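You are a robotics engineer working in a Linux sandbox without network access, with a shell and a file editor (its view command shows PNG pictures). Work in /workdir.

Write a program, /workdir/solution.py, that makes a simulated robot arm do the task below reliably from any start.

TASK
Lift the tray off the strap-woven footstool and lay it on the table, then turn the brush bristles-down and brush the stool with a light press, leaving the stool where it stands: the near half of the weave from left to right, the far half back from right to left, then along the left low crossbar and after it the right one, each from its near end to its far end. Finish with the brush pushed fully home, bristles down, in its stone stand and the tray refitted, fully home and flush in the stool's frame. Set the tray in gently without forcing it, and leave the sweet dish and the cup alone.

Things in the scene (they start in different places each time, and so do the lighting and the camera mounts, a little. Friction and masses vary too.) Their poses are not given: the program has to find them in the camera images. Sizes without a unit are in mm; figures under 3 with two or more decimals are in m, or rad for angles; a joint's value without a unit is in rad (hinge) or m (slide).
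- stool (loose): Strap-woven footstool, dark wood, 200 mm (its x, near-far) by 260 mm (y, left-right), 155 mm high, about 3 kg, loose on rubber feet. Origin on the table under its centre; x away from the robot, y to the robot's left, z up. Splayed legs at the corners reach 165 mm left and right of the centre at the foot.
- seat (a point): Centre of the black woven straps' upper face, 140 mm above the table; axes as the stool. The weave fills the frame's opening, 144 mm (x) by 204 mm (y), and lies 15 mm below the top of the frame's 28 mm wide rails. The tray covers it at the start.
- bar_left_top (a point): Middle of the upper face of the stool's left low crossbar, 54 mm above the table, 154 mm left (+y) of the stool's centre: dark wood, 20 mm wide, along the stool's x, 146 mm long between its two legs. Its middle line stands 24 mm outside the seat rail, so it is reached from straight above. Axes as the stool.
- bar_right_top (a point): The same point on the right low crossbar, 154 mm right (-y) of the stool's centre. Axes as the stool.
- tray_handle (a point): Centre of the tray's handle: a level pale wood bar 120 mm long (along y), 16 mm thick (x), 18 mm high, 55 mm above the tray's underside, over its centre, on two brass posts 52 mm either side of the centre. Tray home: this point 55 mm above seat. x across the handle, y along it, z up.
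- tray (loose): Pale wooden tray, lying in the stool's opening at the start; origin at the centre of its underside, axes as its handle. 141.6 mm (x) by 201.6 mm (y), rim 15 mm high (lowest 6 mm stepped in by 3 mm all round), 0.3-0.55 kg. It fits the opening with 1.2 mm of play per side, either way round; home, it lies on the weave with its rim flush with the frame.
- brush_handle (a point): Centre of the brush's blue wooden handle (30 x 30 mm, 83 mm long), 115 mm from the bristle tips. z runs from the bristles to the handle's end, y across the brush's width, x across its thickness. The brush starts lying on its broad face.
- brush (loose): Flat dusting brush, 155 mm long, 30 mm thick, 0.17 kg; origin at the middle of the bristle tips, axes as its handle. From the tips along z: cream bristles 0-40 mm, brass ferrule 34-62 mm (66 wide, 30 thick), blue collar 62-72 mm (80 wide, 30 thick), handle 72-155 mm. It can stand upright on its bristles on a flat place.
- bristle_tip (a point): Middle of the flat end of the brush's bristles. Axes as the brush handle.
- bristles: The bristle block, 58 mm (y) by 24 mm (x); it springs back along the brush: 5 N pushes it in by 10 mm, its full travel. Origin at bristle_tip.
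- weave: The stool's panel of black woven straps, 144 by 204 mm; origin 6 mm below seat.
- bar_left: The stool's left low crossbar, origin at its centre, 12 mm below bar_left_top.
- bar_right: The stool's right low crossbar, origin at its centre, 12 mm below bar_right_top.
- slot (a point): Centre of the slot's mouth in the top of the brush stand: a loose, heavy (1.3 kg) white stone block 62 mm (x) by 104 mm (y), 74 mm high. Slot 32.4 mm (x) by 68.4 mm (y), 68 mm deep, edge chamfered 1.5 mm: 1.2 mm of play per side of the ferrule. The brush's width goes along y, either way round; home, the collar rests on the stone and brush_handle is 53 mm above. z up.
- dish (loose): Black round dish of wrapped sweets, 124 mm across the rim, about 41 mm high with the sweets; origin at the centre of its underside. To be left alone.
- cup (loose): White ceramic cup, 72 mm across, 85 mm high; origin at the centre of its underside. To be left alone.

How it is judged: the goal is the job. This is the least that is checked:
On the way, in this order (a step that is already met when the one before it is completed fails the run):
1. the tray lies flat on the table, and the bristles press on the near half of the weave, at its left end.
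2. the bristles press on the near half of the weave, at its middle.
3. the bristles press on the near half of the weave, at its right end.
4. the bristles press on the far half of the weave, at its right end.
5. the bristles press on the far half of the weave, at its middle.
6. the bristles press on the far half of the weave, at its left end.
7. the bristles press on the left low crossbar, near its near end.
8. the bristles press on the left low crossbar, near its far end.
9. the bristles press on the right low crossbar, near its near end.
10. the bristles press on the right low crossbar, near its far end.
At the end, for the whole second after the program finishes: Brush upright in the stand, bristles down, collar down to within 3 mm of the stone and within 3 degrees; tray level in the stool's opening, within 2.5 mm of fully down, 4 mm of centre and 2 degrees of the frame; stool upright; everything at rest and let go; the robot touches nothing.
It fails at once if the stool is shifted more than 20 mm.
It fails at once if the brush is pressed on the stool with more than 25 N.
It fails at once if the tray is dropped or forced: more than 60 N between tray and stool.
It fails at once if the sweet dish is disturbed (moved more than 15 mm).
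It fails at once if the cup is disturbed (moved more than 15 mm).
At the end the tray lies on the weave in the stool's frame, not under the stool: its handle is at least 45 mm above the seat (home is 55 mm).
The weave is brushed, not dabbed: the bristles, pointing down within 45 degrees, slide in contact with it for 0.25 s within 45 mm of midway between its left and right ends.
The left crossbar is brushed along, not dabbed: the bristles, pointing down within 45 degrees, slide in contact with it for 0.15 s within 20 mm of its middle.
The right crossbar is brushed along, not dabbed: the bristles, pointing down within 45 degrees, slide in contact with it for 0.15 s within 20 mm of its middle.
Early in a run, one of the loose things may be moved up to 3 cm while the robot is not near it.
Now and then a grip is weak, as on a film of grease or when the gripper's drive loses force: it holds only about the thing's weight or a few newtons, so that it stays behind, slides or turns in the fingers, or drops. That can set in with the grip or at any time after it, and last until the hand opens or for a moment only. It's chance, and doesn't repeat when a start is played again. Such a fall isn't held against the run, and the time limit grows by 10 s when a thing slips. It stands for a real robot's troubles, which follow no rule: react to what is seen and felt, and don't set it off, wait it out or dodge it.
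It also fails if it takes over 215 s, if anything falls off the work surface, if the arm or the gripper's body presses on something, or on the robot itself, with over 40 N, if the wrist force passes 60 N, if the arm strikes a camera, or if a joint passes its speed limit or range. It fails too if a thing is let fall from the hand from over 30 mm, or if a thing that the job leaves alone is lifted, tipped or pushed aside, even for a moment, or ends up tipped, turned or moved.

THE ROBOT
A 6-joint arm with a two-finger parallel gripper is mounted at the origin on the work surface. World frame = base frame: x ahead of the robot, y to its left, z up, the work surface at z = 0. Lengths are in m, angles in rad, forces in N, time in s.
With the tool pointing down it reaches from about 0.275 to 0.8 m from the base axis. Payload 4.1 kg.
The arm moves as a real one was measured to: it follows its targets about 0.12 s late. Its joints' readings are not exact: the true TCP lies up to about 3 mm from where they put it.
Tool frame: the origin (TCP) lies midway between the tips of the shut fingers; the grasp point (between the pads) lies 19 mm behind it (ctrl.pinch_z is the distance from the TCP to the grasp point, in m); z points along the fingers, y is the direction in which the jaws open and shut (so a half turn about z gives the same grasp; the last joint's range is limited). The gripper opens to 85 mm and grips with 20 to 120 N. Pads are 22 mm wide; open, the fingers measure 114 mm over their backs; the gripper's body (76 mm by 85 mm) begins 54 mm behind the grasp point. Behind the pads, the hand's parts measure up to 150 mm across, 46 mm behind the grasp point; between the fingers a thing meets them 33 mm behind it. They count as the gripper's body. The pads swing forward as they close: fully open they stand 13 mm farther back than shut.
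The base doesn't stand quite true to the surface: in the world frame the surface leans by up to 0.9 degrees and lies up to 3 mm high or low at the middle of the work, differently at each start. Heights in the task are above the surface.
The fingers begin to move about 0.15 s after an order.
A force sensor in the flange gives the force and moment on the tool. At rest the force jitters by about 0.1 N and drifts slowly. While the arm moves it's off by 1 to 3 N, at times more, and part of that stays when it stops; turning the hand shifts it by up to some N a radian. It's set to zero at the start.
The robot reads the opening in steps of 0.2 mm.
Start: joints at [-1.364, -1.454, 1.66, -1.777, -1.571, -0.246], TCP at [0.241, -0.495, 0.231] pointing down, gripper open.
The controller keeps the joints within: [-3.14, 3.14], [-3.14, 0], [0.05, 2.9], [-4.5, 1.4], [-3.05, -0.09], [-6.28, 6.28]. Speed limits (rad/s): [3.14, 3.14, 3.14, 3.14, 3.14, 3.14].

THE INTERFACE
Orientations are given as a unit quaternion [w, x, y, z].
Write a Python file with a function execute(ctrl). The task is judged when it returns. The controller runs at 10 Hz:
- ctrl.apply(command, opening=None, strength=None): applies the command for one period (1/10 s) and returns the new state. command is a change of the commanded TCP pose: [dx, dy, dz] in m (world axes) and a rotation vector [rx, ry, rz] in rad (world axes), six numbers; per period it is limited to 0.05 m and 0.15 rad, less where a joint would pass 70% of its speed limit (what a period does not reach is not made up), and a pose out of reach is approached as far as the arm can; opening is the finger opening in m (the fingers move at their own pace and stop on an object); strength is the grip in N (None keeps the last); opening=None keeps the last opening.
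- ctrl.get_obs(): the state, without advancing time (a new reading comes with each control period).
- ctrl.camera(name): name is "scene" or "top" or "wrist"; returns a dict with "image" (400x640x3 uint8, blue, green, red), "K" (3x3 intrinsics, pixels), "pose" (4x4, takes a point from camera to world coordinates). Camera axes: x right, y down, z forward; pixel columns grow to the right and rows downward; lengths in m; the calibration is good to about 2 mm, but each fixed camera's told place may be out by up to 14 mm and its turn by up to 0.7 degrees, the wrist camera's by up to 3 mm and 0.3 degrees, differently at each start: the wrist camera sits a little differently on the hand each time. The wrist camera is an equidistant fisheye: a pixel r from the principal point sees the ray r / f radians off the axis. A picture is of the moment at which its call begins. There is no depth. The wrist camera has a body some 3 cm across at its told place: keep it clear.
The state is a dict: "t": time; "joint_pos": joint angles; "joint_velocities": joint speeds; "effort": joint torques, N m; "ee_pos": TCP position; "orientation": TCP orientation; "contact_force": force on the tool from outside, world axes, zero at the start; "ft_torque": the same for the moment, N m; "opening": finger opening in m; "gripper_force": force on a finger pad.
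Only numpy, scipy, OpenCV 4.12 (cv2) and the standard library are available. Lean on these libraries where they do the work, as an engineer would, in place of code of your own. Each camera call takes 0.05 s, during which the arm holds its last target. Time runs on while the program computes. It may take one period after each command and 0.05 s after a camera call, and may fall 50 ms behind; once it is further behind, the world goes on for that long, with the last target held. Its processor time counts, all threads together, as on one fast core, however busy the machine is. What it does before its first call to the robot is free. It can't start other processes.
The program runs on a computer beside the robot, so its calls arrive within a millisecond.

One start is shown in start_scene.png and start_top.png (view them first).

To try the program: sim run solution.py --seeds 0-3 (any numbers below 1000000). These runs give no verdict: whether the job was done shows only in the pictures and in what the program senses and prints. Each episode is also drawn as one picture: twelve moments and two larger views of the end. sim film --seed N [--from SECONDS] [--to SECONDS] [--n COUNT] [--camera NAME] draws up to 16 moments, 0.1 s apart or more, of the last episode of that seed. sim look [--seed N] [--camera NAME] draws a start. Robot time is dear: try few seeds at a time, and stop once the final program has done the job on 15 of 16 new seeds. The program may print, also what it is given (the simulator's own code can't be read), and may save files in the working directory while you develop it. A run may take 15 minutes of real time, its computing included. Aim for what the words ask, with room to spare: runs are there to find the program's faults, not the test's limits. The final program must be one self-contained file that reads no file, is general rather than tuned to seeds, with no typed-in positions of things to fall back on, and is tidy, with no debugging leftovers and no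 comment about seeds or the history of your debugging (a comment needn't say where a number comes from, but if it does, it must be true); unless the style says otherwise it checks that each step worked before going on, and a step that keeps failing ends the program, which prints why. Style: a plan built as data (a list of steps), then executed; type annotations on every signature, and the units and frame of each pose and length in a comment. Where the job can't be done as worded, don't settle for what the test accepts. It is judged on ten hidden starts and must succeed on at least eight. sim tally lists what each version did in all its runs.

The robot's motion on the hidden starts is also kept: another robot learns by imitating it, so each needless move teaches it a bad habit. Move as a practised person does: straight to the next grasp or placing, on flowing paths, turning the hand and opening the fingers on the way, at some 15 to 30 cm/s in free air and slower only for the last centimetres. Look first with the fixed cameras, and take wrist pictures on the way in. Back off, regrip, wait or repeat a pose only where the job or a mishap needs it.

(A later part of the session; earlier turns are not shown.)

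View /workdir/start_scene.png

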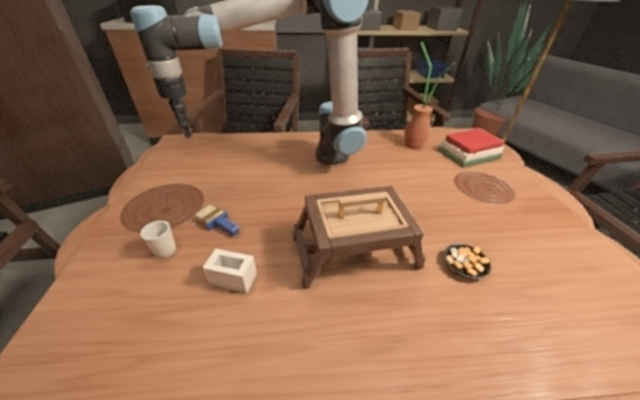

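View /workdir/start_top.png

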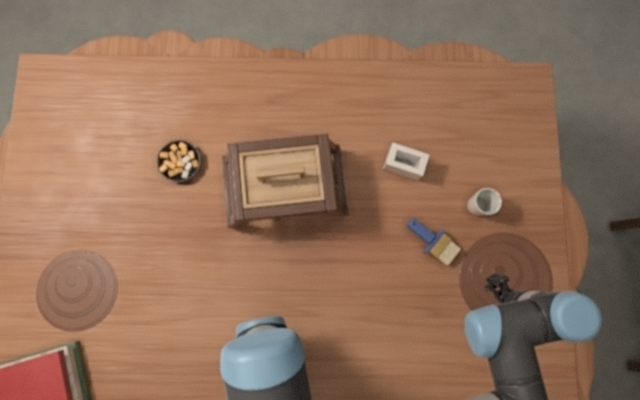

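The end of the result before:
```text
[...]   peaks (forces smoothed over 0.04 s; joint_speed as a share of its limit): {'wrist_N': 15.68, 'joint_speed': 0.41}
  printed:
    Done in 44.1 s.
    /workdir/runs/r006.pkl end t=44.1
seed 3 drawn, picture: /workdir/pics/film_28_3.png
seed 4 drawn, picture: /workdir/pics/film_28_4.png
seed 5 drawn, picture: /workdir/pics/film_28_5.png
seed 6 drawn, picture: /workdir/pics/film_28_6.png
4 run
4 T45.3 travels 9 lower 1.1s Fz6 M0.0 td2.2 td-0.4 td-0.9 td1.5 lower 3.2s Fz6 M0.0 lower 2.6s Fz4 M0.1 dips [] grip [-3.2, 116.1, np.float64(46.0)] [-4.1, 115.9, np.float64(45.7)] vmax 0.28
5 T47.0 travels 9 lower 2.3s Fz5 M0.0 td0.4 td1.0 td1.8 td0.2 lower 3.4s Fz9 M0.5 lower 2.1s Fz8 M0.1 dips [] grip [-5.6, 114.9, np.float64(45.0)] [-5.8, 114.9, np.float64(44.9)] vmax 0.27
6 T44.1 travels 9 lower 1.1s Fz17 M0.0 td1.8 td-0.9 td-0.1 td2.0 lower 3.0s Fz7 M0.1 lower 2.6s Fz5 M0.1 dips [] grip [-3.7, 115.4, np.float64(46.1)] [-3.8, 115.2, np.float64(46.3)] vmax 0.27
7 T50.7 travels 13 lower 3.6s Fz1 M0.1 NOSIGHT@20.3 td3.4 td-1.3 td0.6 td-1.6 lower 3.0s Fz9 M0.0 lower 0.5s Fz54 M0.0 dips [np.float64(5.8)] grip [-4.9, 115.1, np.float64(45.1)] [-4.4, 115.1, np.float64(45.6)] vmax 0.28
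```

```bash
cd /workdir && cat dev/part1.py
```

```bash
cd /workdir && sed -n 1,520p dev/part2.py
```

```bash
cd /workdir && sed -n 521,1100p dev/part2.py
```

```bash
cd /workdir && cat dev/rec.py dev/show.py dev/tools.py dev/pv.py; python3 dev/show.py 7 0 12 efo
```

```text
"""Lift the tray off the footstool, brush the stool, stand the brush up and refit the tray.

Conventions: lengths in m, angles in rad, forces in N, times in s, unless a comment says mm.
A Pose is a 4x4 matrix that takes points from a thing's own frame to the world (base) frame,
unless a comment names another frame. A thing's own frame is the one in the task description.
"""
from __future__ import annotations

import itertools
from collections import deque
from copy import copy
from dataclasses import dataclass, field, replace
from functools import cached_property
from typing import Any, Callable, Iterable, Sequence

import cv2
import numpy as np
from scipy import fft
from scipy.ndimage import convolve1d
from scipy.spatial.transform import Rotation
from scipy.stats import qmc

cv2.setNumThreads(1)

Array = np.ndarray
Pose = np.ndarray
UP = np.array([0.0, 0.0, 1.0])


# ---------------------------------------------------------------- geometry

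def shift(x: float = 0.0, y: float = 0.0, z: float = 0.0) -> Pose:
    """Translation by (x, y, z) m."""
    result = np.eye(4)
    result[:3, 3] = x, y, z
    return result


def turn(x: float = 0.0, y: float = 0.0, z: float = 0.0) -> Pose:
    """Rotation by the rotation vector (x, y, z) rad."""
    result = np.eye(4)
    result[:3, :3] = cv2.Rodrigues(np.array([x, y, z], float))[0]
    return result


def inv(pose: Pose) -> Pose:
    return np.linalg.inv(pose)


def carry(pose: Pose, points: Array) -> Array:
    """Points (n, 3) taken through one pose, giving (n, 3), or through m poses, giving (m, n, 3)."""
    return points @ np.swapaxes(pose[..., :3, :3], -1, -2) + pose[..., None, :3, 3]


def gap(start: Pose, end: Pose) -> tuple[Array, Array]:
    """Translation (m) and rotation vector (rad) from start to end, in their parent frame."""
    return end[:3, 3] - start[:3, 3], Rotation.from_matrix(end[:3, :3] @ start[:3, :3].T).as_rotvec()


def displaced(pose: Pose, move: Array, spin: Array = np.zeros(3)) -> Pose:
    """The pose moved (m) and turned about its own origin (rad), both in its parent's axes."""
    result = turn(*spin) @ pose
    result[:3, 3] = pose[:3, 3] + move
    return result


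def norm(vector: Array) -> Any:
    return np.linalg.norm(vector, axis=-1)


def unit(vector: Array) -> Array:
    return vector / (norm(vector)[..., None] + 1e-12)


def tilt(pose: Pose) -> float:
    """Angle (rad) of the pose's z axis from the vertical."""
    return float(np.arccos(np.clip(pose[2, 2], -1, 1)))


def nearest_way_round(pose: Pose, like: Pose) -> Pose:
    """The pose, or the pose half turned about its z, whichever has its y nearer to like's y."""
    return pose if pose[:3, 1] @ like[:3, 1] >= 0 else pose @ turn(z=np.pi)


def box(x: tuple[float, float] | float, y: tuple[float, float] | float,
        z: tuple[float, float]) -> Array:
    """Low and high corner (2, 3) in m, from limits in mm; one number is a width centred on 0."""
    return np.array([s if isinstance(s, tuple) else (-s / 2, s / 2) for s in (x, y, z)]).T / 1000


def mirrored(block: Array, axes: Sequence[int]) -> list[Array]:
    """The box and its mirror images in the given axes."""
    signs = itertools.product(*[(1, -1) if axis in axes else (1,) for axis in range(3)])
    return [np.sort(block * sign, axis=0) for sign in signs]


def corners(block: Array) -> Array:
    return np.array(list(itertools.product(*block.T)))


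def distance_to_boxes(points: Array, blocks: Array) -> Array:
    """Signed distance (m) from points (..., 3) to the nearest of the boxes (k, 2, 3)."""
    excess = np.abs(points[..., None, :] - blocks.mean(1)) - (blocks[:, 1] - blocks[:, 0]) / 2
    return (norm(np.maximum(excess, 0)) + np.minimum(excess.max(-1), 0)).min(-1)


def first_hit(eye: Array, rays: Array, blocks: Array, poses: Array) -> Array:
    """At what multiple of its length each world ray (n, 3) from eye first meets one of the boxes.

    The boxes stand at one pose, giving (n,), or at m poses, giving (m, n); a miss is infinite.
    """
    to_local = np.swapaxes(poses[..., :3, :3], -1, -2)
    origin = to_local @ (eye - poses[..., :3, 3])[..., None]
    reach = (1 / (to_local @ rays.T + 1e-12)).astype(np.float32)
    result = np.inf
    for block in blocks:
        low, high = ((side[:, None] - origin).astype(np.float32) * reach for side in block)
        enter, leave = np.maximum(np.minimum(low, high).max(-2), 0), np.maximum(low, high).min(-2)
        result = np.minimum(result, np.where(enter < leave, enter, np.inf))
    return result


def plane_height(points: Array, place: Array, trust: float) -> float:
    """Height at place (x, y) of a plane through points (n, 3), drawn towards z = 0 by trust."""
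    rows = np.vstack([np.c_[np.ones(len(points)), points[:, :2] - place], trust * np.diag([1, 0.4, 0.4])])
    return float(np.linalg.lstsq(rows, np.r_[points[:, 2], 0, 0, 0], rcond=None)[0][0])


# ---------------------------------------------------------------- shapes

@dataclass(frozen=True)
class Edges:
    """Points along a thing's edges, in its own frame (m)."""
    points: Array
    along: Array    # unit direction of the edge
    faces: Array    # (n, 2, 3) normals of the two faces that meet there
    bevel: Array    # radius to which the edge is rounded
    marked: Array   # (n, 2) whether the edge shows whenever that face does
    outline: Array  # whether the edge shows when it is on the thing's outline


def edges(block: Array, step: float, bevel: float = 0.0,
          marks: Sequence[tuple[int, int]] = (), outline: bool = True) -> Edges:
    """A box's edges, a point every step mm, rounded to bevel mm.

    marks names the faces (axis, 0 for low or 1 for high) whose borders show in any view;
    without outline only those borders are kept.
    """
    rows = []
    for axis in range(3):
        a, b = (axis + 1) % 3, (axis + 2) % 3
        count = max(1, round((block[1, axis] - block[0, axis]) * 1000 / step))
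        for i, j in itertools.product((0, 1), repeat=2):
            marked = (a, i) in marks, (b, j) in marks
            faces = np.eye(3)[[a, b]] * [[2 * i - 1], [2 * j - 1]]
            for place in np.linspace(*block[:, axis], count + 2)[1:-1] if any(marked) or outline else ():
                point = np.zeros(3)
                point[[axis, a, b]] = place, block[i, a], block[j, b]
                rows.append((point, np.eye(3)[axis], faces, bevel / 1000, marked, outline))
    return Edges(*map(np.array, zip(*rows)))


def joined(*parts: Edges) -> Edges:
    return Edges(*(np.concatenate([getattr(p, name) for p in parts]) for name in Edges.__annotations__))


def disc(diameter: float, heights: tuple[float, float]) -> Array:
    """Points (m) round an upright cylinder given in mm."""
    angles = np.linspace(0, 2 * np.pi, 16, endpoint=False)
    return np.array([(diameter / 2 * np.cos(a), diameter / 2 * np.sin(a), z)
                     for a in angles for z in heights]) / 1000


# Colours against the table's, as differences of log(G), log(G G / R B) and log(B / R).
Colour = tuple[float, float, float]
PALE_WOOD: Colour = (0.3, 0.07, 0.12)
DARK_WOOD: Colour = (-0.5, -0.03, 0.1)
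BLACK: Colour = (-0.95, 0.03, 0.4)
STRAPS: Colour = (-0.6, 0.04, 0.45)
WHITE: Colour = (0.45, 0.06, 0.48)
HOLLOW: Colour = (-0.05, 0.07, 0.48)
BLUE: Colour = (-0.2, -0.08, 1.1)
BRASS: Colour = (0.25, 0.25, -0.05)
CREAM: Colour = (0.45, 0.15, 0.33)
SWEETS: Colour = (0.0, 0.18, 0.0)
GAMMA = 1.6  # edges are located on pixel values raised to this power
COLOUR_WEIGHTS = np.array([1.0, 5.0, 1.5], np.float32)


@dataclass(frozen=True, eq=False)
class Shape:
    """What a thing looks like and takes up, in its own frame (m)."""
    solid: Array                              # boxes (k, 2, 3)
    paint: Sequence[tuple[Array, Colour]]     # convex patches, back to front, as seen from above
    height: float                             # of the face seen from above, at rest on the table
    period: float                             # turn (rad) after which it looks the same; 0 if round
    edges: Edges | None = None
    rest: Pose = field(default_factory=shift)  # pose at rest on the table, in a frame on the table
    tint: Callable[[Array], Array] | None = None  # picks out by colour the boxes solid[tinted]
    tinted: slice = field(default_factory=lambda: slice(None))

    @cached_property
    def bounds(self) -> Array:
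        """One box (1, 2, 3) round it all."""
        return np.array([[self.solid[:, 0].min(0), self.solid[:, 1].max(0)]])

    @cached_property
    def skin(self) -> Array:
        """Points spread over its edges."""
        return np.vstack([*map(corners, self.solid), *(edges(block, 60).points for block in self.solid)])


TOP, BROAD = ((2, 1),), ((0, 0), (0, 1))
SEAT, RAIL, BAR = 0.14, 0.155, 0.054  # heights of the weave, the frame and the crossbars
FRAME, OPENING = box(199, 259, (119, 155)), box(146, 206, (155, 155))
RAILS = mirrored(box((72, 100), 260, (119, 155)), [0]) + mirrored(box(200, (102, 130), (119, 155)), [1])
CROSSBARS = mirrored(box(199, (144, 164), (30, 54)), [1])
LEGS = [np.vstack([corners(box((73, 100), (141, 165), (10, 10))), corners(box((73, 100), (106, 130), (119, 119)))])
        * (x, y, 1) for x in (1, -1) for y in (1, -1)]
WOODWORK = [(part, DARK_WOOD) for part in (*LEGS, *map(corners, CROSSBARS), corners(FRAME))]
STOOL = Shape(
    solid=np.array([*RAILS, *CROSSBARS, box(144, 204, (128, 140)), box(24, 290, (30, 54)),
                    *mirrored(box((73, 100), (106, 140), (86, 119)), [0, 1]),
                    *mirrored(box((73, 100), (116, 151), (54, 86)), [0, 1]),
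                    *mirrored(box((73, 100), (126, 165), (0, 54)), [0, 1])]),
    paint=[*WOODWORK, (corners(box(144, 204, (140, 140))), STRAPS),
           *((corners(rail)[1::2], DARK_WOOD) for rail in RAILS)],
    height=RAIL, period=np.pi,
    edges=joined(edges(FRAME, 8, 2, TOP), edges(OPENING, 8, 0, TOP, False),
                 *(edges(bar, 12, 2) for bar in CROSSBARS)))

TRAY_RIM = box(141.6, 201.6, (6, 15))
TRAY = Shape(
    solid=np.array([box(141.6, 201.6, (0, 15)), box(16, 120, (15, 64))]),
    paint=[(corners(TRAY_RIM), PALE_WOOD)],
    height=0.015, period=np.pi, edges=edges(TRAY_RIM, 5, 0.5, TOP, False),
    tint=lambda colour: (colour[..., 1] > 0.03) & (colour[..., 2] < 0.3) & (colour[..., 0] > -0.6))
SEATED_TRAY = replace(TRAY, height=RAIL, rest=shift(z=SEAT),
                      paint=[(points - SEAT * UP, colour) for points, colour in WOODWORK] + TRAY.paint)

BRISTLES, FERRULE = box(24, 58, (0, 34)), box(30, 66, (34, 62))
COLLAR, HANDLE = box(30, 80, (62, 72)), box(30, 30, (72, 155))
RIGID_EDGES = joined(edges(FERRULE, 2.5, 2.5, BROAD, False), edges(COLLAR, 3, 2.5, BROAD + TOP, False),
                     edges(HANDLE, 6, 5, BROAD, False))
BRUSH = Shape(
    solid=np.array([BRISTLES, FERRULE, COLLAR, HANDLE]),
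    paint=[(corners(HANDLE), BLUE), (corners(COLLAR), BLUE),
           (corners(BRISTLES)[4:], CREAM), (corners(FERRULE)[4:], BRASS)],
    height=0.025, period=2 * np.pi,
    edges=joined(edges(BRISTLES, 2.5, 1, BROAD, False), RIGID_EDGES),
    rest=shift(x=0.08, z=0.015) @ turn(y=-np.pi / 2),
    tint=lambda colour: (colour[..., 2] > 0.62) & (colour[..., 0] > -2), tinted=slice(2, 4))
PRESSED_BRUSH = replace(BRUSH, edges=RIGID_EDGES)

STONE, MOUTH = box(62, 104, (0, 74)), box(34, 70, (74, 74))
STAND = Shape(
    solid=np.array([STONE]), paint=[(corners(STONE), WHITE), (corners(MOUTH), HOLLOW)],
    height=0.074, period=np.pi,
    edges=joined(edges(STONE, 4, 0.5, TOP), edges(MOUTH, 6, marks=TOP, outline=False)))

CUP = Shape(solid=np.array([box(72, 72, (0, 85))]), height=0.085, period=0,
            paint=[(disc(72, (20, 85)), WHITE), (disc(54, (85, 85)), HOLLOW)])
DISH = Shape(solid=np.array([box(124, 124, (0, 41))]), height=0.03, period=0,
             paint=[(disc(124, (25, 25)), BLACK), (disc(96, (35, 35)), SWEETS)])

# The finger pads at full opening, in the tool frame.
PAD_BOXES = np.array(mirrored(box(19.7, (42.7, 50), (-33, -13)), [1]))
PADS = Shape(solid=PAD_BOXES, paint=[], height=0, period=0,
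             edges=joined(*(edges(pad, 1.2) for pad in PAD_BOXES)))


def hand_spheres(opening: float) -> Array:
    """Spheres (x, y, z, radius in the tool frame) round the hand, its camera and the wrist."""
    half = opening * 500
    sides = [(0, half + 6, -9, 11), (0, half + 9, -30, 14), (0, 36, -62, 21), (0, 56, -70, 21)]
    middle = [(0, 0, -105, 45), (0, 0, -145, 43), (0, 0, -195, 46), (0, 0, -272, 65), (71, -6, -142, 24)]
    return np.array([*sides, *(np.array(sides) * [1, -1, 1, 1]), *middle]) / 1000


def hand_boxes(opening: float) -> Array:
    """Boxes (tool frame) round all that the hand hides from its camera at an opening (m)."""
    half = opening * 500
    return np.array([*mirrored(box(26, (half - 1.5, half + 16), (-50, 3 - 13 * (opening / 0.085) ** 3)), [1]),
                     *mirrored(box(42, (min(half - 4, 25), 78), (-110, -38 - 12 * opening / 0.085)), [1]),
                     box(72, 90, (-130, -68))])


# ---------------------------------------------------------------- vision

@dataclass
class View:
    """One picture and the camera that took it."""
    image: Array
    intrinsics: Array
    pose: Pose
    fisheye: bool
    screens: list[tuple[Array, Pose]] = field(default_factory=list)  # boxes in the way, the hand's first

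    @property
    def eye(self) -> Array:
        return self.pose[:3, 3]

    @cached_property
    def pixels(self) -> Array:
        return self.image.astype(np.float32) + 8

    @cached_property
    def table_colour(self) -> Array:
        """The commonest reddish colour in the picture."""
        colours = log_colour(self.pixels[::6, ::6].reshape(-1, 3))
        return np.median(colours[(colours[:, 2] < np.median(colours[:, 2])) & (colours[:, 0] > 4)], axis=0)

    def project(self, points: Array) -> Array:
        """World points (..., 3) as pixels (..., 2)."""
        rays = (points - self.eye) @ self.pose[:3, :3]
        if self.fisheye:
            radius = np.hypot(rays[..., 0], rays[..., 1]) + 1e-12
            scale = np.arctan2(radius, rays[..., 2]) / radius
        else:
            scale = 1 / np.maximum(rays[..., 2], 1e-3)
        return rays[..., :2] * scale[..., None] * self.intrinsics[0, 0] + self.intrinsics[:2, 2]

    def rays(self, where: Array) -> Array:
        """Unit world directions of the fisheye's pixels (n, 2)."""
        angles = (where - self.intrinsics[:2, 2]) / self.intrinsics[0, 0]
        return np.c_[angles * np.sinc(norm(angles) / np.pi)[:, None], np.cos(norm(angles))] @ self.pose[:3, :3].T

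    def sample(self, where: Array) -> Array:
        """The picture's values at a grid of pixel positions (rows, columns, 2)."""
        return cv2.remap(self.pixels, where.astype(np.float32), None, cv2.INTER_LINEAR,
                         borderMode=cv2.BORDER_REPLICATE)

    def shows(self, points: Array) -> Array:
        """Which world points (n, 3) are in the picture and behind no screen."""
        where = self.project(points)
        result = ((where > 4) & (where < np.array(self.image.shape[1::-1]) - 5)).all(1)
        for blocks, pose in self.screens:
            result &= first_hit(self.eye, points - self.eye, blocks, pose) > 1
        return result


def log_colour(pixels: Array) -> Array:
    """Lightness, yellowness and blueness of BGR values; shadows change only the first."""
    return np.log(pixels) @ np.array([[0, -1, 1], [1, 2, 0], [0, -1, -1]], np.float32)


def search_table(shape: Shape, view: View, around: Pose, reach: tuple[float, float],
                 yaws: Iterable[float], cell: float) -> tuple[Pose, float]:
    """Where a thing at rest best matches the picture, and how well (1 is perfect).

    Tries shifts of up to reach (m, world x and y) from the pose around, and the yaws (rad) on
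    top of its own, on a level map of the picture with cells of cell m.
    """
    centre = carry(around @ inv(shape.rest), np.array([[0, 0, shape.height]]))[0]

    def outlines(yaw: float) -> list[Array]:
        """The patches as the map shows them, in cells from the centre."""
        pose = shift(*centre) @ turn(z=yaw) @ shift(*-centre) @ around
        rays = [carry(pose, points) - view.eye for points, _ in shape.paint]
        return [(view.eye + r * (centre[2] - view.eye[2]) / np.minimum(r[:, 2:], -0.02) - centre)[:, :2] / cell
                for r in rays]

    trials = {yaw: outlines(yaw) for yaw in yaws}
    spread = np.vstack([patch for patches in trials.values() for patch in patches])
    half = np.ceil(np.minimum(np.abs(spread).max(0), 0.2 / cell) + 0.012 / cell).astype(int)
    slack = np.ceil(np.array(reach) / cell).astype(int)
    xs, ys = np.meshgrid(*(np.arange(-n, n + 1) * cell for n in half + slack))
    grid = centre + np.stack([xs, ys, 0 * xs], -1)
    colours = (log_colour(view.sample(view.project(grid))) - view.table_colour) * COLOUR_WEIGHTS
    shown = view.shows(grid.reshape(-1, 3)).reshape(xs.shape).astype(np.float32)
    colours *= shown[..., None]
    size = tuple(2 * half + 1)
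    padded = [fft.next_fast_len(n, real=True) for n in xs.shape]
    colour_spectrum, shown_spectrum = fft.rfft2(np.moveaxis(colours, -1, 0), padded), fft.rfft2(shown, padded)

    def window_sums(image: Array) -> Array:
        return cv2.boxFilter(image, -1, size, normalize=False)[half[1]:-half[1], half[0]:-half[0]]

    def correlation(spectrum: Array) -> Array:
        return fft.irfft2(spectrum, padded)[..., :2 * slack[1] + 1, :2 * slack[0] + 1]

    count = window_sums(shown) + 1
    means = np.moveaxis(window_sums(colours), -1, 0) / count
    variation = window_sums((colours ** 2).sum(-1)) - count * (means ** 2).sum(0)

    best_score, best_pose = -np.inf, around
    for yaw, patches in trials.items():
        template = np.zeros((size[1], size[0], 3), np.float32)
        for patch, (_, colour) in zip(patches, shape.paint):
            hull = cv2.convexHull(np.round((patch + half) * 16).astype(np.int32))
            cv2.fillConvexPoly(template, hull, (COLOUR_WEIGHTS * colour).tolist(), shift=4)
        layers = np.array(cv2.split(cv2.GaussianBlur(template, (3, 3), 0.7)))
        spectra = fft.rfft2(np.vstack([layers, (layers ** 2).sum(0)[None]]), padded).conj()
        sums = correlation(shown_spectrum * spectra)
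        common = correlation((colour_spectrum * spectra[:3]).sum(0)) - (sums[:3] * means).sum(0)
        own = sums[3] - (sums[:3] ** 2).sum(0) / count
        _, score, _, peak = cv2.minMaxLoc(2 * common / (variation + own + 0.005 * np.prod(size)))
        if score > best_score:
            place = centre + np.append((peak - slack) * cell, 0)
            best_score, best_pose = score, shift(*place) @ turn(z=yaw) @ shift(*-centre) @ around
    return best_pose, best_score


def visible_edges(shape: Shape, pose: Pose, view: View) -> tuple[Array, Array]:
    """The edge points that the view shows and their directions, in the thing's frame."""
    model = shape.edges
    sight = unit(carry(inv(pose), view.eye[None]) - model.points)
    facing = np.einsum('nfk,nk->nf', model.faces, sight)
    on_outline = (facing > 0).sum(1) == 1
    outward = model.faces.sum(1)
    sideways = unit(np.cross(model.along, sight))
    sideways *= np.sign((sideways * outward).sum(1, keepdims=True))
    points = model.points + model.bevel[:, None] * np.where(on_outline[:, None], sideways - outward,
                                                            -0.3 * outward)
    wanted = (model.outline & on_outline) | (model.marked & (facing > 0.1)).any(1)
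    wanted &= np.abs((model.along * sight).sum(1)) < 0.97
    points, along = points[wanted], model.along[wanted]
    probes = carry(pose, model.points[wanted] + 0.0004 * outward[wanted] + 0.001 * sight[wanted])
    cores = shape.solid + np.array([[0.0006], [-0.0006]])
    shown = view.shows(probes) & (first_hit(view.eye, probes - view.eye, cores, pose) > 1)
    shown &= distance_to_boxes(model.points[wanted] + 0.001 * outward[wanted], shape.solid) > -0.0005
    return points[shown], along[shown]


def edge_offsets(view: View, where: Array, normal: Array, reach: float) -> tuple[Array, Array]:
    """Offset (pixels) along each normal to the clearest nearby edge, and that edge's contrast."""
    steps = np.arange(-reach - 1.5, reach + 1.6, 0.5)
    line = where[:, None] + steps[:, None] * normal[:, None]
    across = 1.5 * normal[:, None, ::-1] * [1, -1]
    profile = view.sample(line) + view.sample(line + across) + view.sample(line - across)
    profile **= GAMMA
    profile /= GAMMA * profile.mean(1, keepdims=True)
    slope = profile[:, 4:] - profile[:, :-4]
    contrast = np.sqrt(slope.mean(-1) ** 2 + 4 * (np.diff(slope, axis=-1) ** 2).sum(-1))
    before, here, after = contrast[:, :-2], contrast[:, 1:-1], contrast[:, 2:]
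    steps = steps[3:-3]
    merit = here * ((here >= before) & (here > after)) * np.exp(-(steps / reach) ** 2)
    peak = np.arange(len(where)), merit.argmax(1)
    bend = np.minimum(before[peak] - 2 * here[peak] + after[peak], -1e-6)
    fine = np.clip((before[peak] - after[peak]) / (2 * bend), -0.5, 0.5)
    return steps[peak[1]] + 0.5 * fine, here[peak] * (merit[peak] > 0)


@dataclass(frozen=True)
class Fit:
    pose: Pose
    seen: int       # edge points in view
    agreed: float   # share of them that lie on an edge in the picture, in the worst direction

    @property
    def good(self) -> bool:
        return self.seen >= 40 and self.agreed > 0.6


def fit_edges(shape: Shape, guess: Pose, view: View, doubt: Array,
              reaches: Sequence[float] = (8, 6, 4, 3, 2)) -> Fit:
    """Refine a pose by laying the shape's edges on the picture's.

    doubt is how far the guess may be out along (m) and about (rad) the thing's own axes;
    reaches are the search distances (pixels) of successive rounds.
    """
    points, along = visible_edges(shape, guess, view)
    if len(points) < 20:
        return Fit(guess, len(points), 0.0)
    pivot = shape.solid.mean((0, 1)) * UP
    change, pose = np.zeros(6), guess
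    for reach in reaches:
        where = view.project(carry(pose, points))
        slopes = np.stack([view.project(carry(pose, points + step)) - where
                           for step in 1e-5 * np.eye(3)], -1) / 1e-5
        normal = unit(np.einsum('nij,nj->ni', slopes, along))[:, ::-1] * [1, -1]
        offset, contrast = edge_offsets(view, where, normal, reach)
        pull = np.einsum('ni,nij->nj', normal, slopes)
        jacobian = np.hstack([pull, np.cross(points - pivot, pull)])
        step = np.zeros(6)
        for tolerance in np.geomspace(reach / 2, max(reach / 6, 0.5), 4):
            weight = np.minimum(contrast / 0.2, 1) / (1 + ((offset - jacobian @ step) / tolerance) ** 2) ** 2
            weighted = jacobian.T * weight * 0.3
            step = np.linalg.solve(weighted @ jacobian + np.diag(doubt ** -2.0),
                                   weighted @ offset - change / doubt ** 2)
        change += step
        pose = guess @ shift(*pivot + change[:3]) @ turn(*change[3:]) @ shift(*-pivot)
    agreed = (np.abs(offset - jacobian @ step) < 1.2) & (contrast > 0.06)
    shares = [agreed[group].mean() for group in along.T > 0.5 if group.sum() >= max(8, len(points) / 8)]
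    return Fit(pose, len(points), float(min(shares)) if len(shares) > 1 else 0.0)


def edge_support(shape: Shape, poses: Array, like: Pose, view: View) -> Array:
    """For poses (m, 4, 4), how much contrast (0 to 1) lies across the edges that show at like."""
    points, along = (part[::3] for part in visible_edges(shape, like, view))
    where = view.project(carry(like, points))
    across = 2 * unit(view.project(carry(like, points + 1e-5 * along)) - where)[:, ::-1] * [1, -1]
    where = view.project(carry(poses, points))
    contrast = norm(np.log(view.sample(where + across) / view.sample(where - across)))
    return np.minimum(contrast / 0.4, 1).mean(1)


def screws(steps: Array, pivot: Array) -> Array:
    """Poses (n, 4, 4) from rows of a translation (m) and a rotation vector (rad) about pivot."""
    moves = np.tile(np.eye(4), (len(steps), 1, 1))
    moves[:, :3, :3] = Rotation.from_rotvec(steps[:, 3:]).as_matrix()
    moves[:, :3, 3] = steps[:, :3] + pivot - moves[:, :3, :3] @ pivot
    return moves


@dataclass(frozen=True)
class Blob:
    """Sight lines on and around the patch that has a thing's colour in a wrist picture."""
    eye: Array
    rays: Array    # (n, 3) unit, world
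    inside: Array  # which of them have the colour
    free: Array    # how far (m) each runs before it meets another thing

    def overlap(self, shape: Shape, poses: Array) -> Array:
        """Intersection over union with the patch, for the thing at each of the poses (m, 4, 4)."""
        depth = first_hit(self.eye, self.rays, shape.solid[shape.tinted], poses)
        expected = depth < self.free + 0.005
        return (expected & self.inside).sum(1) / (expected | self.inside).sum(1)


def find_blob(shape: Shape, view: View, near: Array, radius: float) -> Blob | None:
    """The largest patch of the thing's colour whose sight lines pass within radius (m) of near."""
    small = cv2.GaussianBlur(view.pixels, (5, 5), 1.5)[::2, ::2]
    mask = shape.tint(log_colour(small) - view.table_colour).astype(np.uint8)
    rows, columns = np.nonzero(mask)
    rays = view.rays(2.0 * np.c_[columns, rows])
    mask[rows, columns] = ((norm(np.cross(rays, near - view.eye)) < radius)
                           & np.isinf(first_hit(view.eye, rays, *view.screens[0])))
    mask = cv2.morphologyEx(cv2.morphologyEx(mask, cv2.MORPH_OPEN, np.ones((2, 2))), cv2.MORPH_CLOSE, np.ones((5, 5)))
    outlines = cv2.findContours(mask, cv2.RETR_EXTERNAL, cv2.CHAIN_APPROX_SIMPLE)[0]
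    outline = max(outlines, key=cv2.contourArea, default=None)
    if outline is None or cv2.contourArea(outline) < 40:
        return None
    mask = cv2.drawContours(np.zeros_like(mask), [outline], 0, 1, cv2.FILLED)
    x, y, width, height = cv2.boundingRect(outline)
    margin = 0.3 * max(width, height)
    low = np.maximum([x - margin, y - margin], 0)
    high = np.minimum([x + width + margin, y + height + margin], np.array(mask.shape[::-1]) - 1)
    where = np.round(low + qmc.Halton(2, scramble=False).random(600) * (high - low)).astype(int)
    rays = view.rays(2.0 * where)
    depths = np.array([first_hit(view.eye, rays, *screen) for screen in view.screens])
    kept = np.isinf(depths[0])
    return Blob(view.eye, rays[kept], mask[where[kept, 1], where[kept, 0]] > 0, depths.min(0)[kept])


def hunt(shape: Shape, blobs: Sequence[Blob], start: Pose, pivot: Array) -> Pose:
    """The pose near start that best covers the blobs, by a shrinking random search about pivot."""
    random, count = np.random.default_rng(0), 150
    poses, scores = start[None], np.zeros(0)
    for scale in np.geomspace(1, 0.04, 12):
        moves = screws(random.normal(size=(count, 6)) * np.repeat([0.015, 0.45], 3) * scale, pivot)
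        poses = np.vstack([poses, poses[np.arange(count) % len(poses)] @ moves])
        scores = np.r_[scores, np.mean([blob.overlap(shape, poses[len(scores):]) for blob in blobs], axis=0)]
        best = np.argsort(-scores)[:12]
        poses, scores = poses[best], scores[best]
    return poses[0]
```

```text


# ---------------------------------------------------------------- the arm

PERIOD = 0.1
FAST, BRISK, SLOW, CREEP = 0.27, 0.15, 0.06, 0.006  # TCP speeds, m/s
TURN_RATE = 1.0                                     # rad/s
SMOOTHING = 4                                       # periods over which corners are rounded
FLANGE, WRIST = 0.173, 0.273                        # distances behind the TCP
JOINT_SPEED = 2.1                                   # rad/s; commands are cut short at 2.2
BUMP = 15.0                                         # a sudden force that stops a free move, N
Target = Callable[[], Pose]                         # a world pose that follows the latest sightings


class Trouble(Exception):
    """A step went wrong and may be tried again."""


class Arm:
    """Flowing TCP motion: a lead pose runs along straight lines, and its running mean is commanded."""

    def __init__(self, ctrl: Any) -> None:
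        self.ctrl = ctrl
        self.state = ctrl.get_obs()
        self.commanded = self.lead = self.tcp
        self.trail = deque([self.lead] * SMOOTHING, SMOOTHING)
        self.past = [(self.tcp, self.wrench)] * 12  # one entry a period
        self.clipped = False  # the controller may have cut a command short: take the pose afresh
        self.opening: float = self.state['opening']
        self.strength: float | None = None
        self.after_tick: Callable[[], None] = lambda: None

    @property
    def tcp(self) -> Pose:
        pose = shift(*self.state['ee_pos'])
        pose[:3, :3] = Rotation.from_quat(self.state['orientation'], scalar_first=True).as_matrix()
        return pose

    @property
    def wrench(self) -> Array:
        """Force (N) and moment about the flange (N m), world axes. Its zero wanders."""
        return np.r_[self.state['contact_force'], self.state['ft_torque']]

    @property
    def time(self) -> float:
        return self.state['t']

    def wrench_change(self) -> Array:
        """The wrench less its level over the last second."""
        return self.wrench - np.median([wrench for _, wrench in self.past[-10:-2]], axis=0)

    def tick(self) -> None:
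        """Run one control period."""
        self.trail.append(self.lead)
        step = np.mean([np.hstack(gap(self.commanded, pose)) for pose in self.trail], axis=0)
        step /= max(1, norm(step[:3]) / 0.048, norm(step[3:]) / 0.14)
        self.state = self.ctrl.apply(step, opening=self.opening, strength=self.strength)
        self.commanded = displaced(self.commanded, step[:3], step[3:])
        self.clipped |= np.abs(self.state['joint_velocities']).max() > JOINT_SPEED
        if self.clipped and norm(step[:3]) < 0.004 and norm(step[3:]) < 0.01:
            self.commanded, self.clipped = displaced(self.tcp, 1.1 * step[:3], 1.1 * step[3:]), False
        self.past.append((self.tcp, self.wrench))
        self.after_tick()

    def wait(self, periods: int) -> None:
        for _ in range(periods):
            self.tick()

    def halt(self, pose: Pose) -> None:
        """Drop the motion still under way and hold the TCP at a pose."""
        self.lead = pose
        self.trail.extend([pose] * SMOOTHING)

    def bumped(self) -> bool:
        """Back off and raise Trouble at an unexpected force; else False."""
        if norm(self.wrench[:3] - self.past[-4][1][:3]) > BUMP:
            self.halt(self.past[-4][0])
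            self.wait(3)
            raise Trouble("the hand bumped into something")
        return False

    def glide(self, target: Target, speed: float, until: Callable[[], bool] | None = None) -> bool:
        """Lead straight to the target without stopping there; True if until ended the move."""
        while True:
            move, spin = gap(self.lead, target())
            periods = max(norm(move) / speed / PERIOD, norm(spin) / TURN_RATE / PERIOD)
            last = periods < 1.2
            self.lead = target() if last else displaced(self.lead, move / periods, spin / periods)
            self.tick()
            if (until or self.bumped)():
                return True
            if last:
                return False

    def arrive(self, target: Target, within: float) -> None:
        """Let the arm catch up with the target to within a distance (m)."""
        for _ in range(15):
            move, spin = gap(self.tcp, target())
            if norm(move) + 0.1 * norm(spin) < within:
                return
            self.glide(target, SLOW)
        self.commanded = self.tcp
        self.halt(self.tcp)
        raise Trouble("the arm does not reach its target")

    def lower(self, legs: Sequence[tuple[Pose, float]], force: float) -> bool:
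        """Go down through (TCP pose, speed) legs until force (N) is felt from below; True if it is."""
        for goal, speed in [*legs, *legs[-1:] * (SMOOTHING - 1)]:
            if self.glide(lambda: goal, speed, lambda: self.wrench_change()[2] > force):
                self.halt(shift(z=0.0002) @ self.tcp)
                return True
        return False

    def centre_by_wall(self, direction: Array, play: float) -> None:
        """Feel for a wall along a level world direction, and go to where it is play (m) away."""
        start = self.lead
        self.arrive(lambda: start, 0.0008)
        free = self.wrench
        if self.glide(lambda: shift(*(2 * play + 0.003) * direction) @ start, 0.008,
                      lambda: norm((self.wrench - free)[3:5]) > 0.35):
            wall = (self.tcp - start)[:3, 3] @ direction
            start = shift(*(wall - play) * direction) @ start
        self.halt(start)


def contact_force(change: Array, lever: Array) -> Array:
    """The world force (N) that explains a change of wrench, acting at lever (m) from the flange."""
    weights = np.repeat([1 / 0.8, 1 / 0.05], 3)  # the moment is read far more finely than the force
    model = np.vstack([np.eye(3), np.cross(lever, np.eye(3)).T])
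    return np.linalg.lstsq(model * weights[:, None], change * weights, rcond=None)[0]


def upward_force(change: Array, lever: Array) -> float:
    """The same for a force known to be vertical."""
    model = np.r_[UP / 0.8, np.cross(lever, UP) / 0.05]
    return float(model @ (change * np.repeat([1 / 0.8, 1 / 0.05], 3)) / (model @ model))


def comfortable(tcp: Pose) -> bool:
    """Whether the arm can hold the TCP at this pose well inside its joints' ranges."""
    wrist = (tcp @ shift(z=-WRIST))[:3, 3]
    return bool(tcp[2, 2] < -0.25 and norm(wrist[:2]) > 0.25 and norm(wrist - 0.16 * UP) < 0.82)


# ---------------------------------------------------------------- what the robot knows

ROOM = 0.03  # kept from other things on the way


@dataclass(eq=False)
class Thing:
    name: str
    shape: Shape
    pose: Pose
    sighted: float = -np.inf  # time of the last good fit in a wrist picture
    askew: bool = False       # not resting the way its shape describes
    lost: bool = False        # has left the hand: pose is only where that happened

    @property
    def steady_pose(self) -> Pose:
        """The pose, turned about the middle of its upper face to stand level unless it is askew."""
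        if self.askew:
            return self.pose
        top = self.pose @ inv(self.shape.rest) @ shift(z=self.shape.height)
        return (shift(*top[:3, 3]) @ turn(z=np.arctan2(top[1, 0], top[0, 0]))
                @ shift(z=-self.shape.height) @ self.shape.rest)


def misfit(shape: Shape, first: Pose, second: Pose) -> float:
    """The farthest (m) that any point of a thing lies from itself at two poses."""
    return float(norm(carry(first, shape.skin) - carry(second, shape.skin)).max())


class Scene:
    """The things' poses, kept up to date from the cameras."""

    def __init__(self, arm: Arm) -> None:
        self.arm = arm
        self.mount_error = np.eye(4)  # of the wrist camera, tool frame
        self.mount = np.eye(4)        # the wrist camera's pose in the tool frame
        self.top_error = np.zeros(3)  # of the top camera's place, world
        self.held: Thing | None = None
        self.grip = np.eye(4)         # pose of the held thing in the tool frame
        top, wrist = self.view('top'), self.view('wrist')
        self.tray = Thing('tray', SEATED_TRAY, self.find(SEATED_TRAY, top, 'tray on the stool'))
        self.stool = Thing('stool', STOOL, self.tray.pose @ shift(z=-SEAT))
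        self.brush = Thing('brush', BRUSH, self.find(BRUSH, top, 'brush'))
        self.dish = Thing('dish', DISH, self.find(DISH, top, 'dish'))
        self.stand, self.cup = self.find_white_things(top)
        self.things = [self.stool, self.tray, self.brush, self.stand, self.cup, self.dish]
        self.calibrate(wrist)

    def view(self, name: str) -> View:
        self.arm.state = self.arm.ctrl.get_obs()
        shot, tcp = self.arm.ctrl.camera(name), self.arm.tcp
        if name == 'top':
            return View(shot['image'], shot['K'], shift(*-self.top_error) @ shot['pose'], False)
        pose = tcp @ inv(self.mount_error) @ inv(tcp) @ shot['pose']
        screens = [(hand_boxes(self.arm.state['opening']), tcp)]
        if self.held:
            self.held.pose = tcp @ self.grip
            screens.append((self.held.shape.solid + [[-0.002], [0.002]], self.held.pose))
        return View(shot['image'], shot['K'], pose, True, screens)

    def calibrate(self, wrist: View) -> None:
        """Correct the wrist camera by where it sees the open pads, then the top one by the brush."""
        tcp = self.arm.tcp
        pads = fit_edges(PADS, tcp, replace(wrist, screens=[]), np.repeat([0.003, 1e-5], 3), (10, 6, 4, 2))
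        self.mount_error = inv(tcp) @ pads.pose
        self.mount = inv(pads.pose) @ wrist.pose
        from_top = self.brush.pose[:3, 3]
        if self.sight(self.brush, replace(wrist, pose=tcp @ self.mount)):
            self.top_error = (from_top - self.brush.pose[:3, 3]) * [1, 1, 0]
            for thing in self.things:
                if thing is not self.brush:
                    thing.pose = shift(*-self.top_error) @ thing.pose

    @staticmethod
    def search_everywhere(shape: Shape, view: View) -> Pose:
        """The best match in front of the robot, to about a centimetre."""
        yaws = np.arange(-shape.period / 2, shape.period / 2, 0.26) if shape.period else [0.0]
        cell = 0.016 if shape.height > 0.1 else 0.009
        return search_table(shape, view, shift(x=0.5) @ shape.rest, (0.3, 0.65), yaws, cell)[0]

    @staticmethod
    def search_near(shape: Shape, view: View, pose: Pose, reach: float = 0.02) -> tuple[Pose, float]:
        yaws = np.linspace(-0.2, 0.2, 7) if shape.period else [0.0]
        cell = 0.006 if shape.bounds[0, 1, 1] > 0.1 else 0.003
        return search_table(shape, view, pose, (reach, reach), yaws, cell)

    def find(self, shape: Shape, view: View, name: str) -> Pose:
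        pose, score = self.search_near(shape, view, self.search_everywhere(shape, view))
        if score < 0.3:
            raise Trouble(f"the top camera does not show the {name}")
        return pose

    def find_white_things(self, view: View) -> tuple[Thing, Thing]:
        """The stand and the cup: the two best white matches, told apart by shape."""
        first = self.search_everywhere(STAND, view)
        second = self.search_everywhere(STAND, replace(view, screens=[(STAND.solid * 1.4, first)]))
        pairs = [(self.search_near(STAND, view, a), self.search_near(CUP, view, b))
                 for a, b in ((first, second), (second, first))]
        stand, cup = max(pairs, key=lambda pair: pair[0][1] + pair[1][1])
        if min(stand[1], cup[1]) < 0.3:
            raise Trouble("the top camera does not show the stand and the cup")
        return Thing('stand', STAND, stand[0]), Thing('cup', CUP, cup[0])

    def follow_from_top(self, thing: Thing, view: View) -> None:
        """Take note if the top camera shows that a thing has been moved."""
        pose, score = self.search_near(thing.shape, view, thing.steady_pose, 0.04)
        if score > 0.45 and norm((pose - thing.pose)[:3, 3]) > 0.008:
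            thing.pose = pose

    def screened(self, view: View, thing: Thing) -> View:
        """The view, with the things that may hide this one as screens."""
        result = copy(view)
        result.screens = view.screens[:1 if thing is self.held else None]
        if thing is not self.stool and thing.shape is not SEATED_TRAY:
            result.screens += [(other.shape.solid, other.steady_pose)
                               for other in (self.stool, self.stand) if other is not thing]
        return result

    def sight(self, thing: Thing, view: View) -> bool:
        """Update a resting thing from a wrist picture; False if the picture does not settle it."""
        view, shape, guess = self.screened(view, thing), thing.shape, thing.steady_pose
        if thing.askew:
            fit = fit_edges(shape, guess, view, np.repeat([0.004, 0.04], 3))
        else:
            to_own_axes = np.abs(shape.rest[:3, :3].T)
            doubt = np.r_[to_own_axes @ [0.01, 0.01, 0.004], to_own_axes @ [0.006, 0.006, 0.1]]
            fit = fit_edges(shape, guess, view, doubt, (6, 4, 4, 3, 2))
            tracking = fit.good and self.arm.time - thing.sighted < 1.0
            if not tracking and view.shows(carry(guess, shape.edges.points[::5])).mean() > 0.45:
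                guess, score = self.search_near(shape, view, guess, 0.045)
                away = unit((guess[:3, 3] - view.eye) * [1, 1, 0])
                for offset in (0, 0.008, -0.008) if score > 0.3 else ():
                    moved = fit_edges(shape, shift(*offset * away) @ guess, view, doubt)
                    fit = moved if moved.agreed > fit.agreed + 0.1 else fit
                    if fit.good:
                        break
        if fit.good:
            thing.pose, thing.sighted = fit.pose, self.arm.time
            if shape is SEATED_TRAY:
                self.stool.pose = thing.steady_pose @ shift(z=-SEAT)
        return fit.good

    def measure_grip(self, view: View, shape: Shape) -> Fit:
        """Fit the held thing in a wrist picture; the fit's pose is in the tool frame."""
        tcp = view.screens[0][1]
        expected, view = tcp @ self.grip, self.screened(view, self.held)
        # Between the pads a thing can only slide, and turn about the direction they shut in.
        shut = np.abs(self.grip[1, :3]) > 0.7
        doubt = np.r_[np.where(shut, 0.0003, 0.003), np.where(shut, 0.03, 0.003)]
        fit = fit_edges(shape, expected, view, doubt, (5, 3, 2))
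        if not fit.good and fit.seen > 60:
            steps = np.array([(0, 0, slide, *angle * shut) for slide in np.arange(-0.03, 0.021, 0.0025)
                              for angle in np.arange(-0.9, 0.9, 0.035)])
            poses = expected @ screws(steps, (inv(self.grip) @ shift(z=-PINCH))[:3, 3])
            loose = np.r_[np.where(shut, 0.0003, 0.008), np.where(shut, 0.12, 0.003)]
            for index in np.argsort(-edge_support(shape, poses, expected, view))[:4]:
                moved = fit_edges(shape, poses[index], view, loose, (6, 4, 3, 2))
                if moved.good and moved.agreed > fit.agreed + 0.15:
                    fit = moved
                    break
        return replace(fit, pose=inv(tcp) @ fit.pose)

    def locate(self, thing: Thing, views: Sequence[View], near: Array) -> bool:
        """Find a thing lying anyhow near a world point, from wrist pictures taken apart."""
        shape, views = thing.shape, [self.screened(view, thing) for view in views]
        blobs = [find_blob(shape, view, near, 0.3) for view in views]
        if not all(blobs):
            return False
        sights = [unit(blob.rays[blob.inside].mean(0)) for blob in blobs]
        across = [np.eye(3) - np.outer(sight, sight) for sight in sights]
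        centre = np.linalg.solve(sum(across), sum(a @ blob.eye for a, blob in zip(across, blobs)))
        centre[2] = np.clip(centre[2], 0.01, 0.27)
        pivot = shape.solid[shape.tinted].mean((0, 1))
        attitudes = [turn(z=yaw) @ shape.rest for yaw in np.arange(0, shape.period, np.pi / 2)]
        attitudes += [np.eye(4), turn(z=np.pi / 2)] if thing is self.brush else []
        results = []
        for attitude in attitudes:
            start = shift(*centre - attitude[:3, 3]) @ attitude @ shift(*-pivot)
            pose = hunt(shape, blobs, start, pivot)
            for view in views:
                fit = fit_edges(shape, pose, view, np.repeat([0.004, 0.06], 3))
                pose = fit.pose if fit.good else pose
            overlap = np.mean([blob.overlap(shape, pose[None])[0] for blob in blobs])
            results.append((overlap + 0.2 * fit.agreed, overlap, pose))
        _, overlap, pose = max(results, key=lambda result: result[0])
        if overlap < 0.55:
            return False
        if thing is self.brush and pose[2, 0] < 0:
            pose = pose @ turn(z=np.pi)
        base = pose @ inv(shape.rest)
        thing.pose, thing.lost, thing.askew = pose, False, bool(tilt(base) > 0.1 or base[2, 3] > 0.012)
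        return True

    def clearance(self, tcps: Array, opening: float, grip: Pose | None, ignore: Thing | None) -> Array:
        """For TCP poses (n, 4, 4), the room (m) round the hand, and round ignore if held at grip."""
        spheres = hand_spheres(opening)
        if grip is not None:
            spheres = np.vstack([spheres, np.pad(carry(grip, ignore.shape.skin), ((0, 0), (0, 1)))])
        centres = carry(tcps, spheres[:, :3])
        room = centres[..., 2].copy()
        for thing in self.things:
            if thing is not ignore:
                local = carry(inv(thing.pose), centres)
                near = distance_to_boxes(local, thing.shape.bounds) - spheres[:, 3] < ROOM
                room[near] = np.minimum(room[near], distance_to_boxes(local[near], thing.shape.solid))
        return np.minimum((room - spheres[:, 3]).min(-1), ROOM)

    def room_round(self, points: Array, ignore: Thing) -> Array:
        """Distance (m) from sets of world points (..., n, 3) to the other things' bounds."""
        return np.min([distance_to_boxes(carry(inv(thing.pose), points), thing.shape.bounds).min(-1)
                       for thing in self.things if thing is not ignore], axis=0)

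    def table_height(self, place: Array) -> float:
        """World z of the table at a world (x, y), from the things that rest on it."""
        feet = np.array([(thing.steady_pose @ inv(thing.shape.rest))[:3, 3] for thing in self.things
                         if thing is self.stool or thing.sighted > -np.inf
                         and not (thing is self.held or thing.askew or thing.lost)])
        return plane_height(feet, place, 0.4)


def swing(start: Pose, goal: Pose, last_joint: float) -> tuple[Callable[[Array], Array], float]:
    """A turn of the hand, as attitudes (n, 4, 4) for shares of the way, and its size (rad).

    It is a yaw, the way round that keeps the last joint in range, and a tilt on top of that.
    """
    def angle_between(a: Array, b: Array) -> float:
        return float(np.angle(complex(*b[:2]) * complex(*a[:2]).conjugate()))

    yaw = angle_between(start[:3, 1], goal[:3, 1])
    wound = last_joint + angle_between(start[:3, 3], goal[:3, 3]) - yaw
    yaw += 2 * np.pi * np.sign(wound) * (abs(wound) > 5.2)
    lean = gap(start, turn(z=-yaw) @ goal)[1]

    def attitudes(shares: Array) -> Array:
        turns = Rotation.from_rotvec(np.outer(shares, yaw * UP)) * Rotation.from_rotvec(np.outer(shares, lean))
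        poses = np.tile(np.eye(4), (len(shares), 1, 1))
        poses[:, :3, :3] = turns.as_matrix() @ start[:3, :3]
        return poses

    return attitudes, float(norm(yaw * UP + lean))


def plan_route(scene: Scene, goal: Pose) -> Array:
    """Lead poses, one a period, along the shortest arch to the goal that leaves room."""
    arm = scene.arm
    start, end = arm.lead[:3, 3], goal[:3, 3]
    attitudes, angle = swing(arm.lead, goal, arm.state['joint_pos'][5])
    arches = [np.array([start, end])]
    for rise, early, late in itertools.product((0, 0.02, 0.045, 0.08, 0.12, 0.17, 0.24), (0, 0.3, 0.6), (0.7, 1)):
        arch = start + np.outer([0, early, late, 1], end - start)
        arch[1:3, 2] = max(start[2], end[2]) + rise
        arches.append(arch)
    best_cost, best = np.inf, goal[None]
    for arch in sorted(arches, key=lambda points: norm(np.diff(points, axis=0)).sum()):
        covered = np.r_[0, np.cumsum(norm(np.diff(arch, axis=0)) + 1e-9)]
        if covered[-1] >= best_cost:
            break
        periods = max(1, round(max(covered[-1] / FAST, angle / TURN_RATE) / PERIOD))
        shares = np.linspace(0, 1, periods + 1)
        poses = attitudes(shares)
        poses[:, :3, 3] = np.transpose([np.interp(shares * covered[-1], covered, axis) for axis in arch.T])
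        rounded = poses.copy()
        rounded[:, :3, 3] = convolve1d(poses[:, :3, 3], np.array([1, 2, 2, 2, 1]) / 8, axis=0, mode='nearest')
        clearance = scene.clearance(rounded, arm.opening or arm.state['opening'],
                                    scene.grip if scene.held else None, scene.held)
        cost = covered[-1] + 0.4 * ((1 - clearance / ROOM) ** 3).sum()
        if cost < best_cost:
            best_cost, best = cost, poses[1:]
    return best


# ---------------------------------------------------------------- skills

PINCH = 0.0187                   # from the TCP back to the grasp point
BRUSH_LENGTH, GRIP_HEIGHT = 0.155, 0.128  # from the bristle tips
TRAY_GRIP, BRUSH_GRIP = 50.0, 60.0  # N
BRISTLE_STIFFNESS = 500.0        # N/m
PRESS = 2.7                      # on the bristles while brushing, N
SLIP = 0.006                     # movement in the fingers that counts as a slip
LEANS = np.radians([45, 50, 55])  # of the hand from the brush's axis, good for brushing, best first
TRAY_GRASP = shift(z=0.033) @ turn(z=-np.pi / 2) @ turn(x=np.pi)  # TCP in the tray's frame


def brush_grasp(lean: float, offset: float) -> Pose:
    """TCP in the brush's frame, the hand leaning by lean (rad) from the brush's z towards its x.

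    The grasp point lies offset (m) along x, which keeps the fingertips off what the brush lies on.
    """
    return shift(x=offset, z=GRIP_HEIGHT) @ turn(y=lean) @ turn(x=np.pi) @ shift(z=PINCH)


@dataclass(frozen=True)
class Stroke:
    """A straight pass of the bristle tips over a level face; all in the stool's frame, m."""
    start: tuple[float, float]
    end: tuple[float, float]
    height: float  # of the face
    lift: float    # height to which the tips rise afterwards
    speed: float   # m/s


@dataclass(frozen=True)
class Socket:
    """Where a thing goes straight down into another; heights (m) are of the thing above its home."""
    mouth: float      # it starts to enter
    narrows: float    # the close fit starts
    play: tuple[float, float]            # per side along its x and y, between those two heights
    legs: Sequence[tuple[float, float]]  # (height, speed) on the way down: slow wherever it may catch


STOOL_SOCKET = Socket(0.015, 0.009, (0.0042, 0.0042),
                      [(0.017, 0.1), (0.0075, 0.009), (0.002, 0.025), (0.0003, CREEP)])
STAND_SOCKET = Socket(0.062, 0.028, (0.0042, 0.0052),
                      [(0.065, 0.1), (0.03, 0.045), (0.025, 0.009), (0.002, 0.045), (-0.005, CREEP)])


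class Robot:
    """The skills the plan is made of. Each checks its own result and raises Trouble if it failed."""

    def __init__(self, ctrl: Any) -> None:
        self.arm = Arm(ctrl)
        self.scene = Scene(self.arm)
        self.arm.after_tick = self.watch
        self.watched: Thing | None = None    # looked at on the way
        self.picture: View | None = None     # taken, but not yet searched for it
        self.picture_time = -np.inf
        self.taken_from = np.eye(4)          # the held thing's pose when it was gripped
        self.first_grip = np.eye(4)          # and its pose in the tool frame then
        self.width = 0.0                     # of the held thing between the pads
        self.shifted = False                 # it has moved in the fingers
        self.slipping = False                # so much or so often that the grip is not to be trusted
        self.misses = 0                      # pictures in a row that should have shown it and did not
        self.committed = False               # it is about to be put down, slipping or not
        self.pressing = False                # the bristles are pushed in or out of sight
        self.tray_home = np.eye(4)
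        self.touches = np.zeros((0, 3))      # stool (x, y), and how much higher it felt than it looked

    # ---- watching

    def watch(self) -> None:
        """Runs after each control period: feels the grip, and looks about twice a second."""
        arm, scene = self.arm, self.scene
        if scene.held and arm.state['opening'] < self.width - 0.006:
            self.lose()
        if self.picture:
            picture, self.picture = self.picture, None
            if self.watched:
                scene.sight(self.watched, picture)
        elif (self.watched or scene.held) and arm.time - self.picture_time > 0.39:
            self.picture, self.picture_time = scene.view('wrist'), arm.time
            if scene.held:
                self.check_grip(self.picture)

    def lose(self) -> None:
        thing, self.scene.held = self.scene.held, None
        thing.lost = True
        self.arm.opening = self.width + 0.035
        self.arm.halt(self.arm.commanded)
        raise Trouble(f"the {thing.name} has left the fingers")

    def check_grip(self, view: View) -> None:
        """Follow the held thing in the fingers, and stop if it slips while that can still help."""
        scene, thing = self.scene, self.scene.held
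        fit = scene.measure_grip(view, PRESSED_BRUSH if self.pressing else thing.shape)
        grip = fit.pose
        if not fit.good:
            self.misses += fit.seen > 60 and fit.agreed < 0.35
            if self.misses == 2 and thing is scene.brush and not self.committed:
                self.slipping = True
                self.arm.halt(self.arm.commanded)
                raise Trouble("the brush has turned out of sight in the fingers")
            return
        self.misses = 0
        if misfit(thing.shape, grip, self.first_grip) < SLIP:
            if not self.pressing:
                scene.grip = displaced(scene.grip, *(0.35 * part for part in gap(scene.grip, grip)))
```

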